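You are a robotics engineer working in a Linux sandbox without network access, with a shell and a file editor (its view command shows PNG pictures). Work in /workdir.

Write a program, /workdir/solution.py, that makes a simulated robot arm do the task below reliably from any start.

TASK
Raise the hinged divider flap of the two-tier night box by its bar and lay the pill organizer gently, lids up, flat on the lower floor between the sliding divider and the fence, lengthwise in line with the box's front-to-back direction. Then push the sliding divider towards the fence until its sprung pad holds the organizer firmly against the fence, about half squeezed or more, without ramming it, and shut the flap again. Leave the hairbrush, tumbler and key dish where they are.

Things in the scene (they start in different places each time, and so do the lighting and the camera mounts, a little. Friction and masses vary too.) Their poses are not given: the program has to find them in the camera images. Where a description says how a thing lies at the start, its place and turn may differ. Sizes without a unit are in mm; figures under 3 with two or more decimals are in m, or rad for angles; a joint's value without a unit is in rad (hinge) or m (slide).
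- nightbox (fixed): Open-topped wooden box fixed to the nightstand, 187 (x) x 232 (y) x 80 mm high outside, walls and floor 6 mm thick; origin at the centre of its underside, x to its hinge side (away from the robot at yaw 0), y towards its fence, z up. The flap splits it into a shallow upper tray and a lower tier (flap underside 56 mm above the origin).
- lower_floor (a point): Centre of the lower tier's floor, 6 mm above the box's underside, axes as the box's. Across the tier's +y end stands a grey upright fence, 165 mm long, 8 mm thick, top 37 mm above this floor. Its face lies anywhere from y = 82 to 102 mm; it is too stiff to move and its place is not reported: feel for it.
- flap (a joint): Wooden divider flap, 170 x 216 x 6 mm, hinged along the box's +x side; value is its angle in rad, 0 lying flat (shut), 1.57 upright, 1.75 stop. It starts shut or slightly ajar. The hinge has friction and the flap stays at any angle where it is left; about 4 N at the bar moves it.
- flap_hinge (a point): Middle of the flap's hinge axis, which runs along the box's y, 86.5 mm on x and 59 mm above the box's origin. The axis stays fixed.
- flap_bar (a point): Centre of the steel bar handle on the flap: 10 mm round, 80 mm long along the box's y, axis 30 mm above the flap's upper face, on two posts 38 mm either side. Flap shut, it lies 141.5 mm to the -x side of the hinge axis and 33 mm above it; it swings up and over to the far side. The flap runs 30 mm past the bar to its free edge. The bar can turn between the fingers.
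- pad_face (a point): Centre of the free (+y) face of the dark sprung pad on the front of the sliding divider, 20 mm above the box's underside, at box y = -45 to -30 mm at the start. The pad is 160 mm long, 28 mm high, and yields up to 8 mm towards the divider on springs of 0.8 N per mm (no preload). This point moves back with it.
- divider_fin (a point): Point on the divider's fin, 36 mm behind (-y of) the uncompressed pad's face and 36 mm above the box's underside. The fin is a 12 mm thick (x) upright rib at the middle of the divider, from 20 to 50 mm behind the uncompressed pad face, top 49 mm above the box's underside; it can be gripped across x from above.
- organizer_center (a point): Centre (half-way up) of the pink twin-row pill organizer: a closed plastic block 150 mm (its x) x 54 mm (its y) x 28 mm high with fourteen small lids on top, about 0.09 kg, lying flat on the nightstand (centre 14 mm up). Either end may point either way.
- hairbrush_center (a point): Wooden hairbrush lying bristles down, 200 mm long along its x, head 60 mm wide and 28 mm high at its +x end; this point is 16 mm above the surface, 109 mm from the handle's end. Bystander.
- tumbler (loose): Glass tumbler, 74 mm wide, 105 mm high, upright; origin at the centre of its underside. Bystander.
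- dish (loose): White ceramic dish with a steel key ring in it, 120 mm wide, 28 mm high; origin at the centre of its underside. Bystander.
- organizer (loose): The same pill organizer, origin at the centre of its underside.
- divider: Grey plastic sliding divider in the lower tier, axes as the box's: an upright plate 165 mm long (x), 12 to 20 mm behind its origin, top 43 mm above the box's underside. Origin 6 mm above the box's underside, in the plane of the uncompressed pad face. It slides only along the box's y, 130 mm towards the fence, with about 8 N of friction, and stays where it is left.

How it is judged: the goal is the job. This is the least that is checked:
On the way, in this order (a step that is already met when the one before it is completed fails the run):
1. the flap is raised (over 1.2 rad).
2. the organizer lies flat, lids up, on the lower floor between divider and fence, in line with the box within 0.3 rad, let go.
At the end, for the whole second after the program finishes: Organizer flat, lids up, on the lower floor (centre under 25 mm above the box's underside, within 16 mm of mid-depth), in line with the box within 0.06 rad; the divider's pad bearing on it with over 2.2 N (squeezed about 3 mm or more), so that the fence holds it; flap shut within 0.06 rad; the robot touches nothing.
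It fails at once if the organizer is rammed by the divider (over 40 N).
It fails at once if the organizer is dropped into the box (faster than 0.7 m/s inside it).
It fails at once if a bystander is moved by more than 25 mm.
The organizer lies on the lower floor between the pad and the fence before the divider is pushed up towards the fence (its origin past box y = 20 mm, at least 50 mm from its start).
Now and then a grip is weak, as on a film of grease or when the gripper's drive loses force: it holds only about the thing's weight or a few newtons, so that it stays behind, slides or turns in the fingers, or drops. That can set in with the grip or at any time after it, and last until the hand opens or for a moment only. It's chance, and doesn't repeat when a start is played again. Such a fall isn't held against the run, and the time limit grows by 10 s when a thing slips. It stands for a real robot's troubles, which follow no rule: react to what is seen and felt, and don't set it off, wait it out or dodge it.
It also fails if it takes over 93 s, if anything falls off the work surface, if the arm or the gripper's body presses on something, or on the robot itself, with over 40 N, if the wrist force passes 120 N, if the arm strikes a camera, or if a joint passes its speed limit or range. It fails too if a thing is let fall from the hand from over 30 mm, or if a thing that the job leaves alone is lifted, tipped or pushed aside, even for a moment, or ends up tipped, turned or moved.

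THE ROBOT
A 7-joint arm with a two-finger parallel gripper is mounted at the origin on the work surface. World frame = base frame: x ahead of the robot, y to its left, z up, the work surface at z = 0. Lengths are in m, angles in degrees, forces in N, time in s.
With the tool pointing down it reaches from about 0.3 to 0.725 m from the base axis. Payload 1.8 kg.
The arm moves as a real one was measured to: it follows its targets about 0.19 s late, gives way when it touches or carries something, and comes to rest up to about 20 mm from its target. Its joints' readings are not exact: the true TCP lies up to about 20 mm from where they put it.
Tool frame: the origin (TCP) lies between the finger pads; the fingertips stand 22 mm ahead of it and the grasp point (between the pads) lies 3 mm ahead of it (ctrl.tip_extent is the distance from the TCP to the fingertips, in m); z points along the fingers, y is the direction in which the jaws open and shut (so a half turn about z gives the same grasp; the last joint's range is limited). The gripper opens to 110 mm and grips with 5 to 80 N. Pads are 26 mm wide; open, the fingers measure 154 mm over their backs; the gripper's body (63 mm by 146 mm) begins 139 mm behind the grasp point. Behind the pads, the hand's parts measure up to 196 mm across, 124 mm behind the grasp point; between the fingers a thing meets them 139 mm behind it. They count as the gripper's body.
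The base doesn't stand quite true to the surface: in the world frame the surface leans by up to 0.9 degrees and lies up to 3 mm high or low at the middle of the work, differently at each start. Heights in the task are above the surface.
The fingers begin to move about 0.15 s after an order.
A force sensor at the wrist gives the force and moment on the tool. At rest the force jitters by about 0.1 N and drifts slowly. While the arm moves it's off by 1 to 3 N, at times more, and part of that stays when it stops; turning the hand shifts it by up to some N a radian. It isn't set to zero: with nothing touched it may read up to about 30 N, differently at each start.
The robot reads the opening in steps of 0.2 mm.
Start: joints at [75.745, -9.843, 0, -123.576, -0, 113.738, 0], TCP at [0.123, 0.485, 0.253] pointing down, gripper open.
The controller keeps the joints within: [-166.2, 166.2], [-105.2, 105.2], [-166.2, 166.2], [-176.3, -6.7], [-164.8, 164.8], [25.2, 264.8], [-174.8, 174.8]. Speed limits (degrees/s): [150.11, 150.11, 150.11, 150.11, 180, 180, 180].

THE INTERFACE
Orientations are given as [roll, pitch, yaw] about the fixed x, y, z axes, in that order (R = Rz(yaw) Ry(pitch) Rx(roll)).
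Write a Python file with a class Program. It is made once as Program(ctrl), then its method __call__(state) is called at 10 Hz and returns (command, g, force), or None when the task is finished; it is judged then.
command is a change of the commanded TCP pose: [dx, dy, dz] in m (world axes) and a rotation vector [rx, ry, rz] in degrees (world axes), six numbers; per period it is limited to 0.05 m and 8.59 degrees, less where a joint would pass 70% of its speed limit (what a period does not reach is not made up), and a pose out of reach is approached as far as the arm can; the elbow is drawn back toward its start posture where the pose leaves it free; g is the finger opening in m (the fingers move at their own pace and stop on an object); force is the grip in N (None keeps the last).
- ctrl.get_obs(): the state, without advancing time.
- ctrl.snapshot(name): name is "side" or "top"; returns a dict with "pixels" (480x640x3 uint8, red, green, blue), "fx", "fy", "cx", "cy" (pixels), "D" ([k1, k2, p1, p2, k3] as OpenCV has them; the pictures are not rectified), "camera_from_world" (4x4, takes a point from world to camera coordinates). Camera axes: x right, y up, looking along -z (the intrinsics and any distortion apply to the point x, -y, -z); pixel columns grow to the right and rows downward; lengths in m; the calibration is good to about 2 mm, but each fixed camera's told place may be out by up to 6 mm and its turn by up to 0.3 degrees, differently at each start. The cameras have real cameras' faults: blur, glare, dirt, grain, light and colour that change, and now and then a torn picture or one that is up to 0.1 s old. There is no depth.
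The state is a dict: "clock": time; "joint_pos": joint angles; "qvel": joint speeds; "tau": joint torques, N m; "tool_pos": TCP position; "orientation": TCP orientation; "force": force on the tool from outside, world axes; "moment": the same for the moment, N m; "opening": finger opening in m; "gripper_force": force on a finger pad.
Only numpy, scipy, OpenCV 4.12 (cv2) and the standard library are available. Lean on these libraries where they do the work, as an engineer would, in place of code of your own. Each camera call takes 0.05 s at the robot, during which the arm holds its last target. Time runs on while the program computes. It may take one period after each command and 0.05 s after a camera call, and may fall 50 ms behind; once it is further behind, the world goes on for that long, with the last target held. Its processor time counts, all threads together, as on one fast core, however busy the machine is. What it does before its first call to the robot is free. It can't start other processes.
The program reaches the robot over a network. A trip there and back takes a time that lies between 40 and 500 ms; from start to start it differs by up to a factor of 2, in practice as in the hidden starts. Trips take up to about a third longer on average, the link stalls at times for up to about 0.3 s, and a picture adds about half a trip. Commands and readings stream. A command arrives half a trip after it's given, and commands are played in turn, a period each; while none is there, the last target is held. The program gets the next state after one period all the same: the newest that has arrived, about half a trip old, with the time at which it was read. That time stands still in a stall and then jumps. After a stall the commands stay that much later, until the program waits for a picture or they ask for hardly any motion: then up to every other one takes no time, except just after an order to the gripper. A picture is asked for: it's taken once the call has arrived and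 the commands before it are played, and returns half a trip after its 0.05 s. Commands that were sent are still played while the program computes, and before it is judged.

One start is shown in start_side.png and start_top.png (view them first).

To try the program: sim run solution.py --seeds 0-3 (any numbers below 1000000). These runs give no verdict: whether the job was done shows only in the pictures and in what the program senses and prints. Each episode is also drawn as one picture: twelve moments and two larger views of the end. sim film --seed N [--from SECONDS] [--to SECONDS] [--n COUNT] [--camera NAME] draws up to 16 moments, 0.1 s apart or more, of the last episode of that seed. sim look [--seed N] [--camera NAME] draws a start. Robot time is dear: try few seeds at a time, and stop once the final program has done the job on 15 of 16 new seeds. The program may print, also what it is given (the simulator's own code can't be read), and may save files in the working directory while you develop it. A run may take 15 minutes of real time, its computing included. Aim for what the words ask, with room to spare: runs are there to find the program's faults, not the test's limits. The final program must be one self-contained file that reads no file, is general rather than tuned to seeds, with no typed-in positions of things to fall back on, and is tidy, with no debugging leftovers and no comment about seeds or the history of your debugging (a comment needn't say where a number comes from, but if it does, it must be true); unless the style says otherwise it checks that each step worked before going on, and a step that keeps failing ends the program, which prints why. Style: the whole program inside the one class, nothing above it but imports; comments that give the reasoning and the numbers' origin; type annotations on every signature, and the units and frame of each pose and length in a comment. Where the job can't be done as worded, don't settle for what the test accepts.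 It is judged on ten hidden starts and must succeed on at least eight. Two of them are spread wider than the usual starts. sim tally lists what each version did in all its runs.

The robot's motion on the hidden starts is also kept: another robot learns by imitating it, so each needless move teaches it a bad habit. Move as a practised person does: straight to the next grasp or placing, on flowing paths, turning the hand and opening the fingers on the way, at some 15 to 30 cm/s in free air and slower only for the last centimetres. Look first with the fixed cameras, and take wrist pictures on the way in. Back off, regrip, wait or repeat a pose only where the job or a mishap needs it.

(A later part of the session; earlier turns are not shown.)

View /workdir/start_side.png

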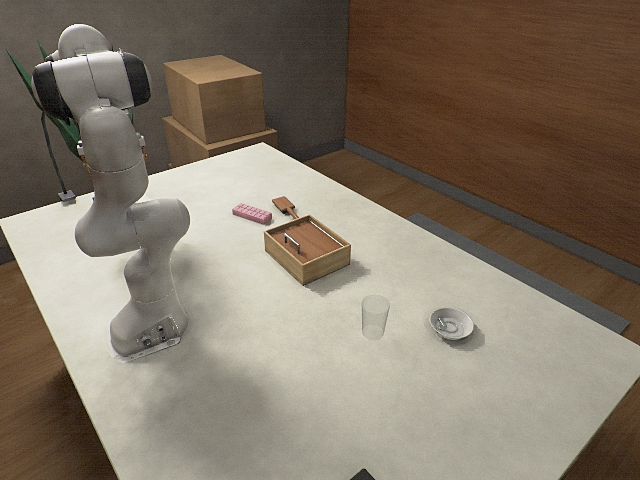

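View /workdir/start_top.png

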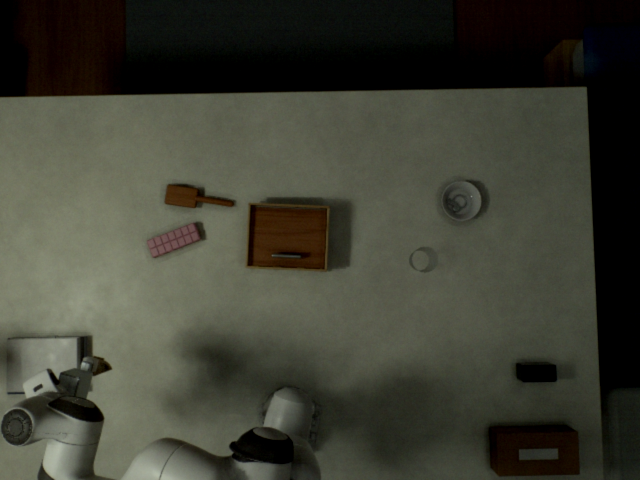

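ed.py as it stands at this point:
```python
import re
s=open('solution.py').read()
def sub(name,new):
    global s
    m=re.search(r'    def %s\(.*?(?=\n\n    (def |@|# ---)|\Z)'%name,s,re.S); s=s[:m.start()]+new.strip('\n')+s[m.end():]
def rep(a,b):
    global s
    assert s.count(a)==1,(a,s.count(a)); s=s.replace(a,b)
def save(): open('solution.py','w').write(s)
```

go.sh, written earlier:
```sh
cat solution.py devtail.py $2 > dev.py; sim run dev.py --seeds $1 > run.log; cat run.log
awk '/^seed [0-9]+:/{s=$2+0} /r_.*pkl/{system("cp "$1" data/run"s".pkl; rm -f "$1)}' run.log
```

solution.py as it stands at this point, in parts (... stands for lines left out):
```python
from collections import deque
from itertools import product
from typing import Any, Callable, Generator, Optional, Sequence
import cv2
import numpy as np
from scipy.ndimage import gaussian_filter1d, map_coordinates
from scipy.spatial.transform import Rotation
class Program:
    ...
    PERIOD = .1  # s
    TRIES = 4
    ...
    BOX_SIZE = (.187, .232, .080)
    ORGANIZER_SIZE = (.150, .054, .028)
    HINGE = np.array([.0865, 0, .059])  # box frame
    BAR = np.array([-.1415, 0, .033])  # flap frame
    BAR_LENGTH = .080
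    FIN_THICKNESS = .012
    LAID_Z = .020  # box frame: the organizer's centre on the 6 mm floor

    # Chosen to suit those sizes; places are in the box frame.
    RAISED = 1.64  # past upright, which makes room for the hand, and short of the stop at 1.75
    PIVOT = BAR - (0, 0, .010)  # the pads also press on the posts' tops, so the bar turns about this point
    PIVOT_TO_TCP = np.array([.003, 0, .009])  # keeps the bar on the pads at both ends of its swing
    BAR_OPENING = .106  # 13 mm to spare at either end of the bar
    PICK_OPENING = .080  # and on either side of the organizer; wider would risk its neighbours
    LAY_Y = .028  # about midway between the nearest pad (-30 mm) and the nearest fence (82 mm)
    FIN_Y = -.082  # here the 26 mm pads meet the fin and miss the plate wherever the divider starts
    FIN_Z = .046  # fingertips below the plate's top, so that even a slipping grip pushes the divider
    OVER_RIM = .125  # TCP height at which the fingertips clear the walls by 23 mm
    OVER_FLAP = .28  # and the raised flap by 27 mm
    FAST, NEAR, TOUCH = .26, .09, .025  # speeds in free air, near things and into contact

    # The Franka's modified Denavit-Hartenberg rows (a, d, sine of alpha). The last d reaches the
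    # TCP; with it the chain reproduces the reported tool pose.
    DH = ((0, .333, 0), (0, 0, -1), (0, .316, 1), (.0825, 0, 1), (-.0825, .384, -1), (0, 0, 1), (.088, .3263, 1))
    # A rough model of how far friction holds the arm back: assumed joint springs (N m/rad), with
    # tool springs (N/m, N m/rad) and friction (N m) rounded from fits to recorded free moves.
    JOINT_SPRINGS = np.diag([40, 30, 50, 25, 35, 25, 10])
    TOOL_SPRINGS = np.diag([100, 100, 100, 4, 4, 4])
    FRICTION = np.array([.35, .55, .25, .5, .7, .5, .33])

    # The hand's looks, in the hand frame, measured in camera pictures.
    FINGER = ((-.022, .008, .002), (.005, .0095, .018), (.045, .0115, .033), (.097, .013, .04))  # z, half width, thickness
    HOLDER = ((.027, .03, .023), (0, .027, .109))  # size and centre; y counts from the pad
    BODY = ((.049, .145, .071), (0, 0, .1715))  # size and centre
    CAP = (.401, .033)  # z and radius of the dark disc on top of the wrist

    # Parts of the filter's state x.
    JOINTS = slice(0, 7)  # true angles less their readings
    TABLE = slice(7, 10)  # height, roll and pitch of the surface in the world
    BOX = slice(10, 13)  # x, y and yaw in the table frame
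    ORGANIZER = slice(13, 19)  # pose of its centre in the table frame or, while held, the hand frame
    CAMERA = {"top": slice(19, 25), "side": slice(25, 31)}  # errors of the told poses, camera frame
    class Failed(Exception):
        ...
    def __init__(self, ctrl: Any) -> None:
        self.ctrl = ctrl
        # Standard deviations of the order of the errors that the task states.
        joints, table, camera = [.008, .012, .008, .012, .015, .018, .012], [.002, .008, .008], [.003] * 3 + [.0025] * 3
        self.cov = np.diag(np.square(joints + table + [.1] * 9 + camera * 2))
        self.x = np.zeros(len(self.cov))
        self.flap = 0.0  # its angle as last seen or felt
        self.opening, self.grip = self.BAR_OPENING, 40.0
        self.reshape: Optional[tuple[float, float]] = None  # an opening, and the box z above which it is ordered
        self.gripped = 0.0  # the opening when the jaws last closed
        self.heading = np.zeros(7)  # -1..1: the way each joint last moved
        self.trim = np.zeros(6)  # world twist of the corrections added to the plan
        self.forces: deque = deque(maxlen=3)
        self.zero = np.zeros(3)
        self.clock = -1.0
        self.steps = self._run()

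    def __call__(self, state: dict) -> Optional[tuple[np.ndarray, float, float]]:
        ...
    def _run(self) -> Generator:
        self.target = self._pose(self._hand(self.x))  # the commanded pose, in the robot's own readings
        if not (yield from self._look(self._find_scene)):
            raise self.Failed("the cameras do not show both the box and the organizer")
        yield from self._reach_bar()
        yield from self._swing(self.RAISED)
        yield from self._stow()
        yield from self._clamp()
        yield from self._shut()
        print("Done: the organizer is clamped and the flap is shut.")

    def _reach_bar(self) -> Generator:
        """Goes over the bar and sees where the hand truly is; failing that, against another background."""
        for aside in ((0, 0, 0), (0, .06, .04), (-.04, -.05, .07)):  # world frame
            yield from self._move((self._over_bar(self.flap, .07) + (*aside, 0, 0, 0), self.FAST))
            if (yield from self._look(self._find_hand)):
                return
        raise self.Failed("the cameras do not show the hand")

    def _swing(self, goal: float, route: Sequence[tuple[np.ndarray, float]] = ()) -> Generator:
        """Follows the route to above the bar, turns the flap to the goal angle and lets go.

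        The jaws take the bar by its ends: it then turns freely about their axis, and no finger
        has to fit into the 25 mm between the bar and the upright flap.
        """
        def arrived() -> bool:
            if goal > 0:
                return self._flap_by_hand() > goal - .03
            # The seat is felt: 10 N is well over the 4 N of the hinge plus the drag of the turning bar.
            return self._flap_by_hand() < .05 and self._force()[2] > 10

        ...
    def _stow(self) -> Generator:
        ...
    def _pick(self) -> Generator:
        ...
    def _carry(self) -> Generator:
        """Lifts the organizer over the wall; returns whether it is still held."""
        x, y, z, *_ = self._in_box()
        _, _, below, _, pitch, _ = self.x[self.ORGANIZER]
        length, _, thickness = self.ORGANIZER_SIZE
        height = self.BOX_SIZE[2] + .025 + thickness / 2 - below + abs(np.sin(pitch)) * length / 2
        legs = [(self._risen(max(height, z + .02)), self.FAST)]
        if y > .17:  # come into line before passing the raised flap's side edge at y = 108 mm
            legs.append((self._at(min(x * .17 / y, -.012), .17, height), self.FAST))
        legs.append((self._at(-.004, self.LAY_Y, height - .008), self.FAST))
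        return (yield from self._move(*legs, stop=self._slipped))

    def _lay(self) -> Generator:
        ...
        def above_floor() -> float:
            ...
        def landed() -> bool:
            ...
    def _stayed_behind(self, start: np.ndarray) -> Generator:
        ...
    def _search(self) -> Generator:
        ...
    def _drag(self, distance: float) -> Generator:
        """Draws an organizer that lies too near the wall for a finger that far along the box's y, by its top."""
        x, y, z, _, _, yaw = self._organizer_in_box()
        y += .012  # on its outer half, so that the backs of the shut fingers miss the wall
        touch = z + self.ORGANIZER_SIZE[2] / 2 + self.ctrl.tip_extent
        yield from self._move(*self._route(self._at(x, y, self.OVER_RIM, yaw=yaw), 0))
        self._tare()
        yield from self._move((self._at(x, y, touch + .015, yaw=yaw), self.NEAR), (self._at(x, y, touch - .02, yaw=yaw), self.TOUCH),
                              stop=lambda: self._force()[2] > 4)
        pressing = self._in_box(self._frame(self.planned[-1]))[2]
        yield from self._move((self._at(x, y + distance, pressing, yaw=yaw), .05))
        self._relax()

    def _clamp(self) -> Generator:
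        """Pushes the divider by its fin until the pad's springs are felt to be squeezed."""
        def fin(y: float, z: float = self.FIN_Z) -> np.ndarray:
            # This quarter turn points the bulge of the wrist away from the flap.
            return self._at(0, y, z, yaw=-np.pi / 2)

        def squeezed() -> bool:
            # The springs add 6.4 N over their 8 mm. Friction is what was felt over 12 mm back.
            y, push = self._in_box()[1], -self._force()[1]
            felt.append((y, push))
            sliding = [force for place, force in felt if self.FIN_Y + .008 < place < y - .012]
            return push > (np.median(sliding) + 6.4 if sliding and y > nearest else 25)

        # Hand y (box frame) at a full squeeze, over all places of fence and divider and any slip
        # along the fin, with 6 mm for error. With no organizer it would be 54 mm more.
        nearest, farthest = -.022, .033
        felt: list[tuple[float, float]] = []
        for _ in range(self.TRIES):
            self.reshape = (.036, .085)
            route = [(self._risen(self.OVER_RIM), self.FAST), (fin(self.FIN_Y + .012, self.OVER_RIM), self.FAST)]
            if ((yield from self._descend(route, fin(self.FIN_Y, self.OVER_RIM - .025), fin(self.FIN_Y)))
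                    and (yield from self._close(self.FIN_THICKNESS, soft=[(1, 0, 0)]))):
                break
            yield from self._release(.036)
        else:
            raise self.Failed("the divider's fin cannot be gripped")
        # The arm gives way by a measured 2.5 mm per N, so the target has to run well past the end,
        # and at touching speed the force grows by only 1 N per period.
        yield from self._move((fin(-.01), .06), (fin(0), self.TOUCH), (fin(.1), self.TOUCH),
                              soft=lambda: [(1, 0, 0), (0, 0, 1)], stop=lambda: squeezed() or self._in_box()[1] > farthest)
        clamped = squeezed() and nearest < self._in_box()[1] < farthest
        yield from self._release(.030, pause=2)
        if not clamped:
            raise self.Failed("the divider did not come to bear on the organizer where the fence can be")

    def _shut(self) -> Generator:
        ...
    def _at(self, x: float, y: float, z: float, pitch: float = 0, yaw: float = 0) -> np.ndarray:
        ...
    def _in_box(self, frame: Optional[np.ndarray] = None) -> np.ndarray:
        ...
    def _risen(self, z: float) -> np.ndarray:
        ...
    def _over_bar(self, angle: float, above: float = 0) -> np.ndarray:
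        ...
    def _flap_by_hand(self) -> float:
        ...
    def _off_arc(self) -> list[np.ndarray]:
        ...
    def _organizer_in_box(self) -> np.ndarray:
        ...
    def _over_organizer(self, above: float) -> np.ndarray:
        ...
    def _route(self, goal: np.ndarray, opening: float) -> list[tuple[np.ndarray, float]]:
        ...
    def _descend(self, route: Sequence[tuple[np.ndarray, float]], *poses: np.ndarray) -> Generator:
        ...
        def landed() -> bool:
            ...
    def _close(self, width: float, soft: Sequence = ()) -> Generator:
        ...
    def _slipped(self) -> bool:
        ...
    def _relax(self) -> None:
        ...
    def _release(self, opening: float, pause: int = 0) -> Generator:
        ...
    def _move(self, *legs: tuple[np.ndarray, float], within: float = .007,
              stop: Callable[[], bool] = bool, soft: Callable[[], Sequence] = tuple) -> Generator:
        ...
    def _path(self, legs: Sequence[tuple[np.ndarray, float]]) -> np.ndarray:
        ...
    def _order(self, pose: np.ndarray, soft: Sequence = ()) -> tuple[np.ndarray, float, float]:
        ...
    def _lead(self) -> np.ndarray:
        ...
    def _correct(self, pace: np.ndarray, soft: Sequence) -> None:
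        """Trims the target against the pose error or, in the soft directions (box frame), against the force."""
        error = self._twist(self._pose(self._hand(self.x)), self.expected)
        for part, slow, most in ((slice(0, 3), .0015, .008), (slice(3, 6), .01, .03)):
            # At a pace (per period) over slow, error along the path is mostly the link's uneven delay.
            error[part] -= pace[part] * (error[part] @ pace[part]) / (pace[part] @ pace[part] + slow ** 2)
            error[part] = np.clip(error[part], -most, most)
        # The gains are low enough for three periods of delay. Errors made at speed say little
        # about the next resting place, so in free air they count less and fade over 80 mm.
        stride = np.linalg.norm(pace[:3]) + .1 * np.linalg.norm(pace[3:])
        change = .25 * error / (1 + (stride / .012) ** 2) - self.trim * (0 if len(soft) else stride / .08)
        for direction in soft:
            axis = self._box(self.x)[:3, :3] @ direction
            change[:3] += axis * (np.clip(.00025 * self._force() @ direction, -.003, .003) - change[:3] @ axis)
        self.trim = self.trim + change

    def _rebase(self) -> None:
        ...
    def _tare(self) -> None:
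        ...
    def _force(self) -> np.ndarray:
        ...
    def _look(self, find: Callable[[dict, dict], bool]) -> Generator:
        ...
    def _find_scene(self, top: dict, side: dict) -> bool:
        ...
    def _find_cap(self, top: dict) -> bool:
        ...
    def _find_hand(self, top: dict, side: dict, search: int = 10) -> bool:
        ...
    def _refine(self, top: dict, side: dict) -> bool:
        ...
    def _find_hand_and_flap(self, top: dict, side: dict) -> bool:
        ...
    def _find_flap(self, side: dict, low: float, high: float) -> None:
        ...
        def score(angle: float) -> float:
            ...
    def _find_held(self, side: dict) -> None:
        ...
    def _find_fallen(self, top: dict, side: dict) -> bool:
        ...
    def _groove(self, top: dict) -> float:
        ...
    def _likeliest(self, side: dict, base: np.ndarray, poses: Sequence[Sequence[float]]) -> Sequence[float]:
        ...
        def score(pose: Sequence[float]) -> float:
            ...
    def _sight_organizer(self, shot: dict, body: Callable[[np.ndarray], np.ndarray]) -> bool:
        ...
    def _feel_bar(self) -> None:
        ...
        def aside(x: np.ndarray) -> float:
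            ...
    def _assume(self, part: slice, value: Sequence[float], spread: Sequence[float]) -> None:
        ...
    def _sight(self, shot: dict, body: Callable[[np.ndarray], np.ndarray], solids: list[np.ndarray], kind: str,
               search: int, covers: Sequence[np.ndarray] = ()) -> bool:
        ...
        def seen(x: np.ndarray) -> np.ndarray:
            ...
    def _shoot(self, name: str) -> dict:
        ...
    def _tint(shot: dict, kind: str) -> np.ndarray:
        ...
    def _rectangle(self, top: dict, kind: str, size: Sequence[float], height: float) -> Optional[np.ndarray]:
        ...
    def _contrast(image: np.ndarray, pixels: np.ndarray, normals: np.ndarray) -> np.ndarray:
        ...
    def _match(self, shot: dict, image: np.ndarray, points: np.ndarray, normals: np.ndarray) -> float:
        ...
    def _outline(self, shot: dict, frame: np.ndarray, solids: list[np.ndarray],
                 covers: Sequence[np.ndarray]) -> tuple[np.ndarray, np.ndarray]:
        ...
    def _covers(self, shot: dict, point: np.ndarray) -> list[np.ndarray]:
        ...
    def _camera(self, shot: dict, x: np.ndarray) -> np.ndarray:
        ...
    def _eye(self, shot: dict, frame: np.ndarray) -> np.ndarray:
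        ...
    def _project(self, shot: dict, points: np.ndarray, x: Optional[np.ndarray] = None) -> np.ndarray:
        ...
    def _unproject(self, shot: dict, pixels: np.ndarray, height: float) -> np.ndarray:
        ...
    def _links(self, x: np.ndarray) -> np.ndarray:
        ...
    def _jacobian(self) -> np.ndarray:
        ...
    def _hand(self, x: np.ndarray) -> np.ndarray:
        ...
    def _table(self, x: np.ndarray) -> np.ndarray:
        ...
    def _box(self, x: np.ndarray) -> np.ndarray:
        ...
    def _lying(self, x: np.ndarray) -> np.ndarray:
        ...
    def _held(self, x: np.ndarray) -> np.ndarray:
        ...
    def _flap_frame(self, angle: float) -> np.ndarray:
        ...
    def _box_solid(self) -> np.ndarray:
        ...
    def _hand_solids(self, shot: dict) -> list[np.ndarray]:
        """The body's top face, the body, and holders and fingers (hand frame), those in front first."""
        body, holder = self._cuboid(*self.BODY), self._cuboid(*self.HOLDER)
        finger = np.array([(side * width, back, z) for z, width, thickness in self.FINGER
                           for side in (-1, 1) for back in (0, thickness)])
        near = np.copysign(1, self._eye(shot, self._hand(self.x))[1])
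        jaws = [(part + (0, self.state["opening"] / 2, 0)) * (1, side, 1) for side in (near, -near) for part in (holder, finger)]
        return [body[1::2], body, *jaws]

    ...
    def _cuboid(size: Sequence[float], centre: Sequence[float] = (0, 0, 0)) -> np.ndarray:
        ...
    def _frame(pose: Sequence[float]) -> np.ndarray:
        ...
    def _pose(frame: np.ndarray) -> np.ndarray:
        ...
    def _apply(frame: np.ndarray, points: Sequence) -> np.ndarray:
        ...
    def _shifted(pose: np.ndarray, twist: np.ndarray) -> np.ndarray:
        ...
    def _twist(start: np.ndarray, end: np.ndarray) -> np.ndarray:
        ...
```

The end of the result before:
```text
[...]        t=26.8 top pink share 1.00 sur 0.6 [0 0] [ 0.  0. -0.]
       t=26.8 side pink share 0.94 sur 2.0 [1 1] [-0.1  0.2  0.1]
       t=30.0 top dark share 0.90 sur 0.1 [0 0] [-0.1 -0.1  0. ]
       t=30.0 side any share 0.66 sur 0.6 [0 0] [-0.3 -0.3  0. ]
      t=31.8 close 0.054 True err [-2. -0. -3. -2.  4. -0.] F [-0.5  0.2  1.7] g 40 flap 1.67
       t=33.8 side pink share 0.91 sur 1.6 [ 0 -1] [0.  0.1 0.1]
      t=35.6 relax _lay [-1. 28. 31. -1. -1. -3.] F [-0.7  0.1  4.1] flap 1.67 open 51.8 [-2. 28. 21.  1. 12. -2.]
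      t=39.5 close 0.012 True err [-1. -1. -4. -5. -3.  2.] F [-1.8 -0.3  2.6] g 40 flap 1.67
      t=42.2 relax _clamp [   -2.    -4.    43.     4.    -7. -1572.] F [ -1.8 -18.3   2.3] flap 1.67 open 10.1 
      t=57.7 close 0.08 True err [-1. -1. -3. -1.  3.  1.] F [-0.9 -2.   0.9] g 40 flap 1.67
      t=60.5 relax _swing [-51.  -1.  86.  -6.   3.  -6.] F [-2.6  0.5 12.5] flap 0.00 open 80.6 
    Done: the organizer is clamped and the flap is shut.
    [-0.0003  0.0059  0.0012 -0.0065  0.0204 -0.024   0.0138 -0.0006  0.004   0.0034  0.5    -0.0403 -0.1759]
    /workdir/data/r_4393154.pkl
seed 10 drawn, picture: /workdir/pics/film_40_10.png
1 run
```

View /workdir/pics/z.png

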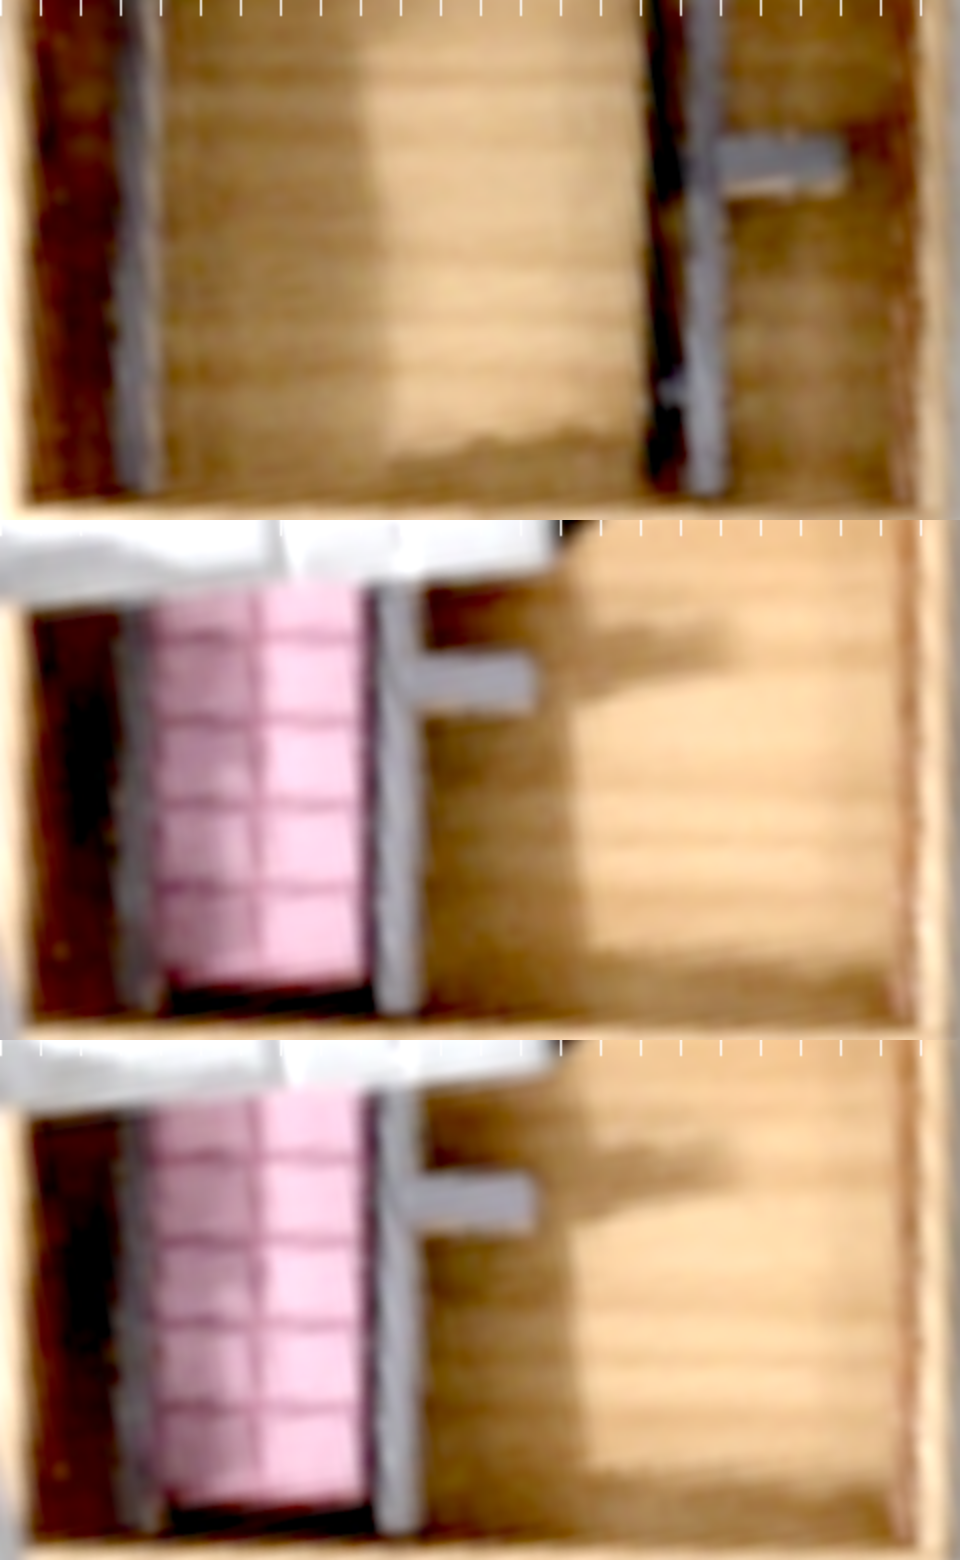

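```bash
cd /workdir; python3 - <<'E'
from ed import *
rep("np.array([.003, 0, .009])  # keeps","np.array([.004, 0, .009])  # box frame: keeps")
rep("PIVOT = BAR - (0, 0, .010)  # the pads also press on the posts' tops, so the bar turns about this point","PIVOT = BAR - (0, 0, .010)  # flap frame: the pads also meet the posts, and the bar turns about here")
rep("# Chosen to suit those sizes; places are in the box frame.","# Chosen to suit those sizes; y and z values are in the box frame.")
rep("friction (N m) rounded from fits to recorded","friction (N m) about as fitted to recorded")
rep('''in the hand frame, measured in camera pictures.
    FINGER = ((-.022, .008, .002), (.005, .0095, .018), (.045, .0115, .033), (.097, .013, .04))  # z, half width, thickness''','''in the hand frame, matched to camera pictures. FINGER's rows are z, half width, thickness.
    FINGER = ((-.022, .008, .002), (.005, .0095, .018), (.045, .0115, .033), (.097, .013, .04))''')
rep("by only 1 N per period","by only 1 to 3 N per period")
rep('''        joints, table, camera = [.008, .012, .008, .012, .015, .018, .012], [.002, .008, .008], [.003] * 3 + [.0025] * 3
''','''        joints = [.008, .012, .008, .012, .015, .018, .012]
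        table, camera = [.002, .008, .008], [.003] * 3 + [.0025] * 3
''')
rep("# Standard deviations of the order of the errors that the task states.","# Standard deviations of the order of the errors that the task states; the wrist's were seen to be largest.")
rep('''        self.forces: deque = deque(maxlen=3)
        self.zero = np.zeros(3)
        self.clock = -1.0
''','''        self.target = np.zeros(6)  # the commanded world pose, in the robot's own readings
        self.planned: deque = deque()  # the last two planned world poses
        self.expected = np.zeros(6)  # the world pose that the lagging arm should have reached by now
        self.forces: deque = deque(maxlen=3)  # the last readings, world axes
        self.zero = np.zeros(3)  # their mean at the last tare
        self.state: dict = {}
        self.clock, self.fresh = -1.0, True  # a state is not fresh while the link stalls
''')
rep("self._pose(self._hand(self.x))  # the commanded pose, in the robot's own readings","self._pose(self._hand(self.x))")
sub('_reach_bar','''
    def _reach_bar(self) -> Generator:
        """Goes over the bar and sees where the hand truly is; failing that, against another background."""
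        hover = self._over_bar(self.flap, .07)
        # The straight way may pass inside the arm's reach, which begins at 0.3 m; then it is bowed outward.
        nearest = min(np.linspace(self.planned[-1], hover, 21), key=lambda pose: np.hypot(*pose[:2]))
        stretch = .35 / np.hypot(*nearest[:2])
        legs = [(nearest * (stretch, stretch, 1, 1, 1, 1), self.FAST)] if stretch > 1 else []
        for aside in ((0, 0, 0), (0, .06, .04), (-.04, -.05, .07)):  # world frame
            yield from self._move(*legs, (hover + (*aside, 0, 0, 0), self.FAST))
            if (yield from self._look(self._find_hand)):
                return
            legs = []
        raise self.Failed("the cameras do not show the hand")
''')
rep('''        if y > .17:  # come into line before passing the raised flap's side edge at y = 108 mm
            legs.append((self._at(min(x * .17 / y, -.012), .17, height), self.FAST))''','''        if abs(y) > .17:  # come into line before passing the raised flap's side edge, 108 mm from the middle
            share = .17 / abs(y)
            legs.append((self._at(min(x * share, -.012), y * share, height), self.FAST))''')
rep('''(self._at(x, y, touch + .015, yaw=yaw), self.NEAR), (self._at(x, y, touch - .02, yaw=yaw), self.TOUCH),
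                              stop''','''(self._at(x, y, touch + .015, yaw=yaw), self.NEAR),
                              (self._at(x, y, touch - .02, yaw=yaw), self.TOUCH), stop''')
rep("(0, 0, 1)], stop=lambda: squeezed()","(0, 0, 1)],\n                              stop=lambda: squeezed()")
rep("* (1, side, 1) for side in","* (1, side, 1)\n                for side in")
save()
E
awk 'length>122{print FILENAME": "FNR": "length}' solution.py; sed -n 100,300p solution.py
cat > t_s.py <<'E'
def _run(s):
    s.target=s._pose(s._hand(s.x))
    ok=yield from s._look(s._find_scene)
    print('RES',ok,len(s.pics),(s.x[s.BOX]*[1e3,1e3,57.3]).round(),(s._organizer_in_box()[[0,1,5]]*[1e3,1e3,57.3]).round(),'%.2f'%s.flap)
Program._run=_run
E
bash go.sh 30-53 t_s.py | grep -E "RES|Error"
```

```text
solution.py: 153: 129
solution.py: 560: 124
solution.py: 643: 129

    def __call__(self, state: dict) -> Optional[tuple[np.ndarray, float, float]]:
        self.state, self.fresh, self.clock = state, state["clock"] > self.clock, state["clock"]
        self.forces.append(state["force"])
        try:
            return next(self.steps, None)
        except self.Failed as reason:
            print(f"Stopped: {reason}.")
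            return None

    # ------------------------------------------------------------------ the job

    def _run(self) -> Generator:
        self.target = self._pose(self._hand(self.x))
        if not (yield from self._look(self._find_scene)):
            raise self.Failed("the cameras do not show both the box and the organizer")
        yield from self._reach_bar()
        yield from self._swing(self.RAISED)
        yield from self._stow()
        yield from self._clamp()
        yield from self._shut()
        print("Done: the organizer is clamped and the flap is shut.")

    def _reach_bar(self) -> Generator:
        """Goes over the bar and sees where the hand truly is; failing that, against another background."""
        hover = self._over_bar(self.flap, .07)
        # The straight way may pass inside the arm's reach, which begins at 0.3 m; then it is bowed outward.
        nearest = min(np.linspace(self.planned[-1], hover, 21), key=lambda pose: np.hypot(*pose[:2]))
        stretch = .35 / np.hypot(*nearest[:2])
        legs = [(nearest * (stretch, stretch, 1, 1, 1, 1), self.FAST)] if stretch > 1 else []
        for aside in ((0, 0, 0), (0, .06, .04), (-.04, -.05, .07)):  # world frame
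            yield from self._move(*legs, (hover + (*aside, 0, 0, 0), self.FAST))
            if (yield from self._look(self._find_hand)):
                return
            legs = []
        raise self.Failed("the cameras do not show the hand")

    def _swing(self, goal: float, route: Sequence[tuple[np.ndarray, float]] = ()) -> Generator:
        """Follows the route to above the bar, turns the flap to the goal angle and lets go.

        The jaws take the bar by its ends: it then turns freely about their axis, and no finger
        has to fit into the 25 mm between the bar and the upright flap.
        """
        def arrived() -> bool:
            if goal > 0:
                return self._flap_by_hand() > goal - .03
            # The seat is felt: 10 N is well over the 4 N of the hinge plus the drag of the turning bar.
            return self._flap_by_hand() < .05 and self._force()[2] > 10

        for _ in range(self.TRIES):
            if ((yield from self._descend(route, self._over_bar(self.flap, .035), self._over_bar(self.flap)))
                    and (yield from self._close(self.BAR_LENGTH, soft=[(0, 1, 0)]))):
                self._feel_bar()
                legs = [(self._over_bar(angle), .15) for angle in np.linspace(self.flap, max(goal, min(self.flap, .06)), 16)[1:]]
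                # The arm gives way under the hinge's friction, so the target creeps on past the goal.
                legs.append((self._over_bar(goal + .15) if goal > 0 else self._over_bar(0, -.05), self.TOUCH))
                yield from self._move(*legs, soft=self._off_arc, stop=lambda: self._slipped() or arrived())
                self.flap = max(self._flap_by_hand(), 0)
                done = not self._slipped() and arrived()
                yield from self._release(self.BAR_OPENING)
                if done:
                    return
            else:
                yield from self._release(self.BAR_OPENING)
            print("The bar was missed or has slipped; looking for it.")
            yield from self._move((self._risen(self._in_box()[2] + .07), self.FAST), within=.01)
            yield from self._look(self._find_hand_and_flap)
            route = [(self._over_bar(self.flap, .07), self.FAST)]
        raise self.Failed("the flap cannot be " + ("shut" if goal == 0 else "raised"))

    def _stow(self) -> Generator:
        """Brings the organizer to the lower floor, and fetches it again if it is lost on the way."""
        for _ in range(self.TRIES):
            start = self.x[self.ORGANIZER].copy()
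            if (yield from self._pick()) and (yield from self._carry()) and (yield from self._lay()):
                return
            print("The organizer was missed or has slipped; looking for it.")
            if (yield from self._stayed_behind(start)):
                continue
            yield from self._search()
            x, y, z, roll, pitch, yaw = self._organizer_in_box()
            flat = z < self.LAID_Z + .007 and np.hypot(roll, pitch) < .2
            if flat and abs(x) < .016 and -.02 < y < .08 and abs(yaw) < .25:
                return  # it has come to lie where it belongs, and the divider will square it
            if flat and abs(x) < .11 and self.BOX_SIZE[1] / 2 < y < .18:
                yield from self._drag(.2 - y)
                yield from self._search()
        raise self.Failed("the organizer cannot be held")

    def _pick(self) -> Generator:
        """Takes the organizer across its middle; returns whether it is held."""
        yield from self._move(*self._route(self._over_organizer(.055), self.PICK_OPENING))
        yield from self._look(self._refine)
        route = []
        if self.flap < 1.52:  # it would then hang over the organizer's way down
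            yield from self._swing(self.RAISED, self._route(self._over_bar(self.flap, .07), self.BAR_OPENING))
            route = self._route(self._over_organizer(.055), self.PICK_OPENING)
        if not ((yield from self._descend(route, self._over_organizer(.035), self._over_organizer(0)))
                and (yield from self._close(self.ORGANIZER_SIZE[1]))):
            yield from self._release(self.PICK_OPENING)
            return False
        held = np.linalg.inv(self._hand(self.x)) @ self._box(self.x) @ self._frame(self._organizer_in_box())
        # The jaws centre and square it; it is free only to slide or pitch between them.
        self._assume(self.ORGANIZER, self._pose(held) * (1, 0, 1, 0, 1, 0), (.006, .0005, .005, .01, .15, .01))
        return True

    def _carry(self) -> Generator:
        """Lifts the organizer over the wall; returns whether it is still held."""
        x, y, z, *_ = self._in_box()
        _, _, below, _, pitch, _ = self.x[self.ORGANIZER]
        length, _, thickness = self.ORGANIZER_SIZE
        height = self.BOX_SIZE[2] + .025 + thickness / 2 - below + abs(np.sin(pitch)) * length / 2
        legs = [(self._risen(max(height, z + .02)), self.FAST)]
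        if abs(y) > .17:  # come into line before passing the raised flap's side edge, 108 mm from the middle
            share = .17 / abs(y)
            legs.append((self._at(min(x * share, -.012), y * share, height), self.FAST))
        legs.append((self._at(-.004, self.LAY_Y, height - .008), self.FAST))
        return (yield from self._move(*legs, stop=self._slipped))

    def _lay(self) -> Generator:
        """Sets the organizer down by touch and lets go; returns False if it has slipped out."""
        def above_floor() -> float:
            return self._in_box(self._held(self.x))[2] - self.LAID_Z

        def landed() -> bool:
            # Near the floor any force over the moving sensor's error counts; higher up it must be plain.
            return self._slipped() or self._force()[2] > (3 if above_floor() < .004 else 8)

        for _ in range(self.TRIES):
            hover = self.planned[-1]
            self._find_held(self._shoot("side"))
            along, _, below, _, pitch, _ = self.x[self.ORGANIZER]
            if abs(pitch) > .1:
                self.grip = 12.0  # light enough for the floor to turn it flat
            # The raised flap takes 4 mm of the depth, so the middle of the way in is at x = -2 mm.
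            x, z = -.002 - along, self.LAID_Z - below
            self._tare()
            yield from self._move((self._at(x, self.LAY_Y, self._in_box()[2] - .01), self.NEAR),
                                  (self._at(x, self.LAY_Y, z + .022), self.NEAR),
                                  (self._at(x, self.LAY_Y, z - .015), self.TOUCH), stop=landed)
            if self._slipped():
                return False
            if above_floor() < .015:  # fence, divider and walls would all hold it over 25 mm up
                yield from self._release(self.ORGANIZER_SIZE[1] + .016)
                return True
            self._relax()
            yield from self._move((hover, self.NEAR))
        raise self.Failed("something keeps the organizer from reaching the lower floor")

    def _stayed_behind(self, start: np.ndarray) -> Generator:
        """Lifts the open hand clear; returns whether the organizer is seen under it, at its start pose (table frame)."""
        self.opening = self.PICK_OPENING
        height = max(self._in_box(self._frame(self.planned[-1]))[2], self.OVER_RIM)
        yield from self._move((self._risen(height), self.FAST), within=.015)
        self._assume(self.ORGANIZER, start, (.006, .006, .0005, .002, .002, .08))
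        under = np.linalg.norm(self._organizer_in_box()[:2] - self._in_box()[:2]) < .06
        return under and self._sight_organizer(self._shoot("side"), self._lying)

    def _search(self) -> Generator:
        """Takes the arm out of the top camera's view and finds a fallen organizer."""
        for x, y in ((-.02, -.23), (-.14, -.30)):  # box frame: beside it, away from the carrying path
            yield from self._move((self._risen(.2), self.FAST), (self._at(-.06, self._in_box()[1], .21), self.FAST),
                                  (self._at(x, y, .21), self.FAST), within=.015)
            if (yield from self._look(self._find_fallen)):
                return
        raise self.Failed("the organizer has fallen and is not seen lying lids up")

    def _drag(self, distance: float) -> Generator:
        """Draws an organizer that lies too near the wall for a finger that far along the box's y, by its top."""
        x, y, z, _, _, yaw = self._organizer_in_box()
        y += .012  # on its outer half, so that the backs of the shut fingers miss the wall
        touch = z + self.ORGANIZER_SIZE[2] / 2 + self.ctrl.tip_extent
        yield from self._move(*self._route(self._at(x, y, self.OVER_RIM, yaw=yaw), 0))
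        self._tare()
        yield from self._move((self._at(x, y, touch + .015, yaw=yaw), self.NEAR),
                              (self._at(x, y, touch - .02, yaw=yaw), self.TOUCH), stop=lambda: self._force()[2] > 4)
        pressing = self._in_box(self._frame(self.planned[-1]))[2]
        yield from self._move((self._at(x, y + distance, pressing, yaw=yaw), .05))
        self._relax()

    def _clamp(self) -> Generator:
        """Pushes the divider by its fin until the pad's springs are felt to be squeezed."""
        def fin(y: float, z: float = self.FIN_Z) -> np.ndarray:
            # This quarter turn points the bulge of the wrist away from the flap.
            return self._at(0, y, z, yaw=-np.pi / 2)

        def squeezed() -> bool:
            # The springs add 6.4 N over their 8 mm. Friction is what was felt over 12 mm back.
            y, push = self._in_box()[1], -self._force()[1]
            felt.append((y, push))
            sliding = [force for place, force in felt if self.FIN_Y + .008 < place < y - .012]
            return push > (np.median(sliding) + 6.4 if sliding and y > nearest else 25)

        # Hand y (box frame) at a full squeeze, over all places of fence and divider and any slip
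        # along the fin, with 6 mm for error. With no organizer it would be 54 mm more.
        nearest, farthest = -.022, .033
        felt: list[tuple[float, float]] = []
        for _ in range(self.TRIES):
            self.reshape = (.036, .085)
            route = [(self._risen(self.OVER_RIM), self.FAST), (fin(self.FIN_Y + .012, self.OVER_RIM), self.FAST)]
            if ((yield from self._descend(route, fin(self.FIN_Y, self.OVER_RIM - .025), fin(self.FIN_Y)))
    RES True 2 [ 508. -153.    3.] [-83. 344.  27.] 0.08
    RES True 2 [ 598. -185.   -1.] [ 61. 456.  27.] 0.08
    RES True 2 [ 532. -196.   -5.] [-204.  414.   54.] 0.12
    RES True 2 [576. -12.  -7.] [-54. 250.  -3.] 0.02
    RES True 2 [ 478. -103.    4.] [  7. 243. -36.] 0.04
    RES True 2 [ 482. -196.   13.] [ 65. 306.  -7.] 0.04
    RES True 2 [ 579. -163.   -3.] [-71. 270. -88.] 0.10
    RES True 2 [ 614. -108.    6.] [ 93. 217.   8.] 0.08
    RES True 2 [ 478. -212.    4.] [-30. 368.   2.] 0.08
    RES True 2 [ 499. -162.   -6.] [-166.  372.  -55.] 0.04
    RES True 2 [ 503. -143.  -13.] [-161.  383.   27.] 0.06
    RES True 2 [605.  19.   9.] [-191.  312.  -85.] 0.10
    RES True 2 [ 540. -183.    6.] [ 26. 458.  11.] 0.06
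    RES True 2 [ 555. -252.   10.] [ 43. 447.  -1.] 0.12
    RES True 2 [ 575. -132.   14.] [177. 293. -63.] 0.12
    RES True 2 [539.  13.   9.] [-126.  316.  -12.] 0.02
    RES True 2 [554. -87.   4.] [-26. 401. -18.] 0.12
    RES True 2 [495. -92. -11.] [ 98. 380. -45.] 0.02
    RES True 2 [ 616. -110.    6.] [-30. 271.  58.] 0.10
    RES True 2 [ 615. -143.    3.] [-50. 247. -57.] 0.06
    RES True 2 [561. -20.  13.] [104. 285. -51.] 0.06
    RES True 2 [565. -85.  -8.] [-195.  293.   54.] 0.08
    RES True 2 [ 495. -144.  -14.] [ 47. 374.  79.] 0.10
    RES True 2 [600. -83.  12.] [ 14. 297. -65.] 0.04
```

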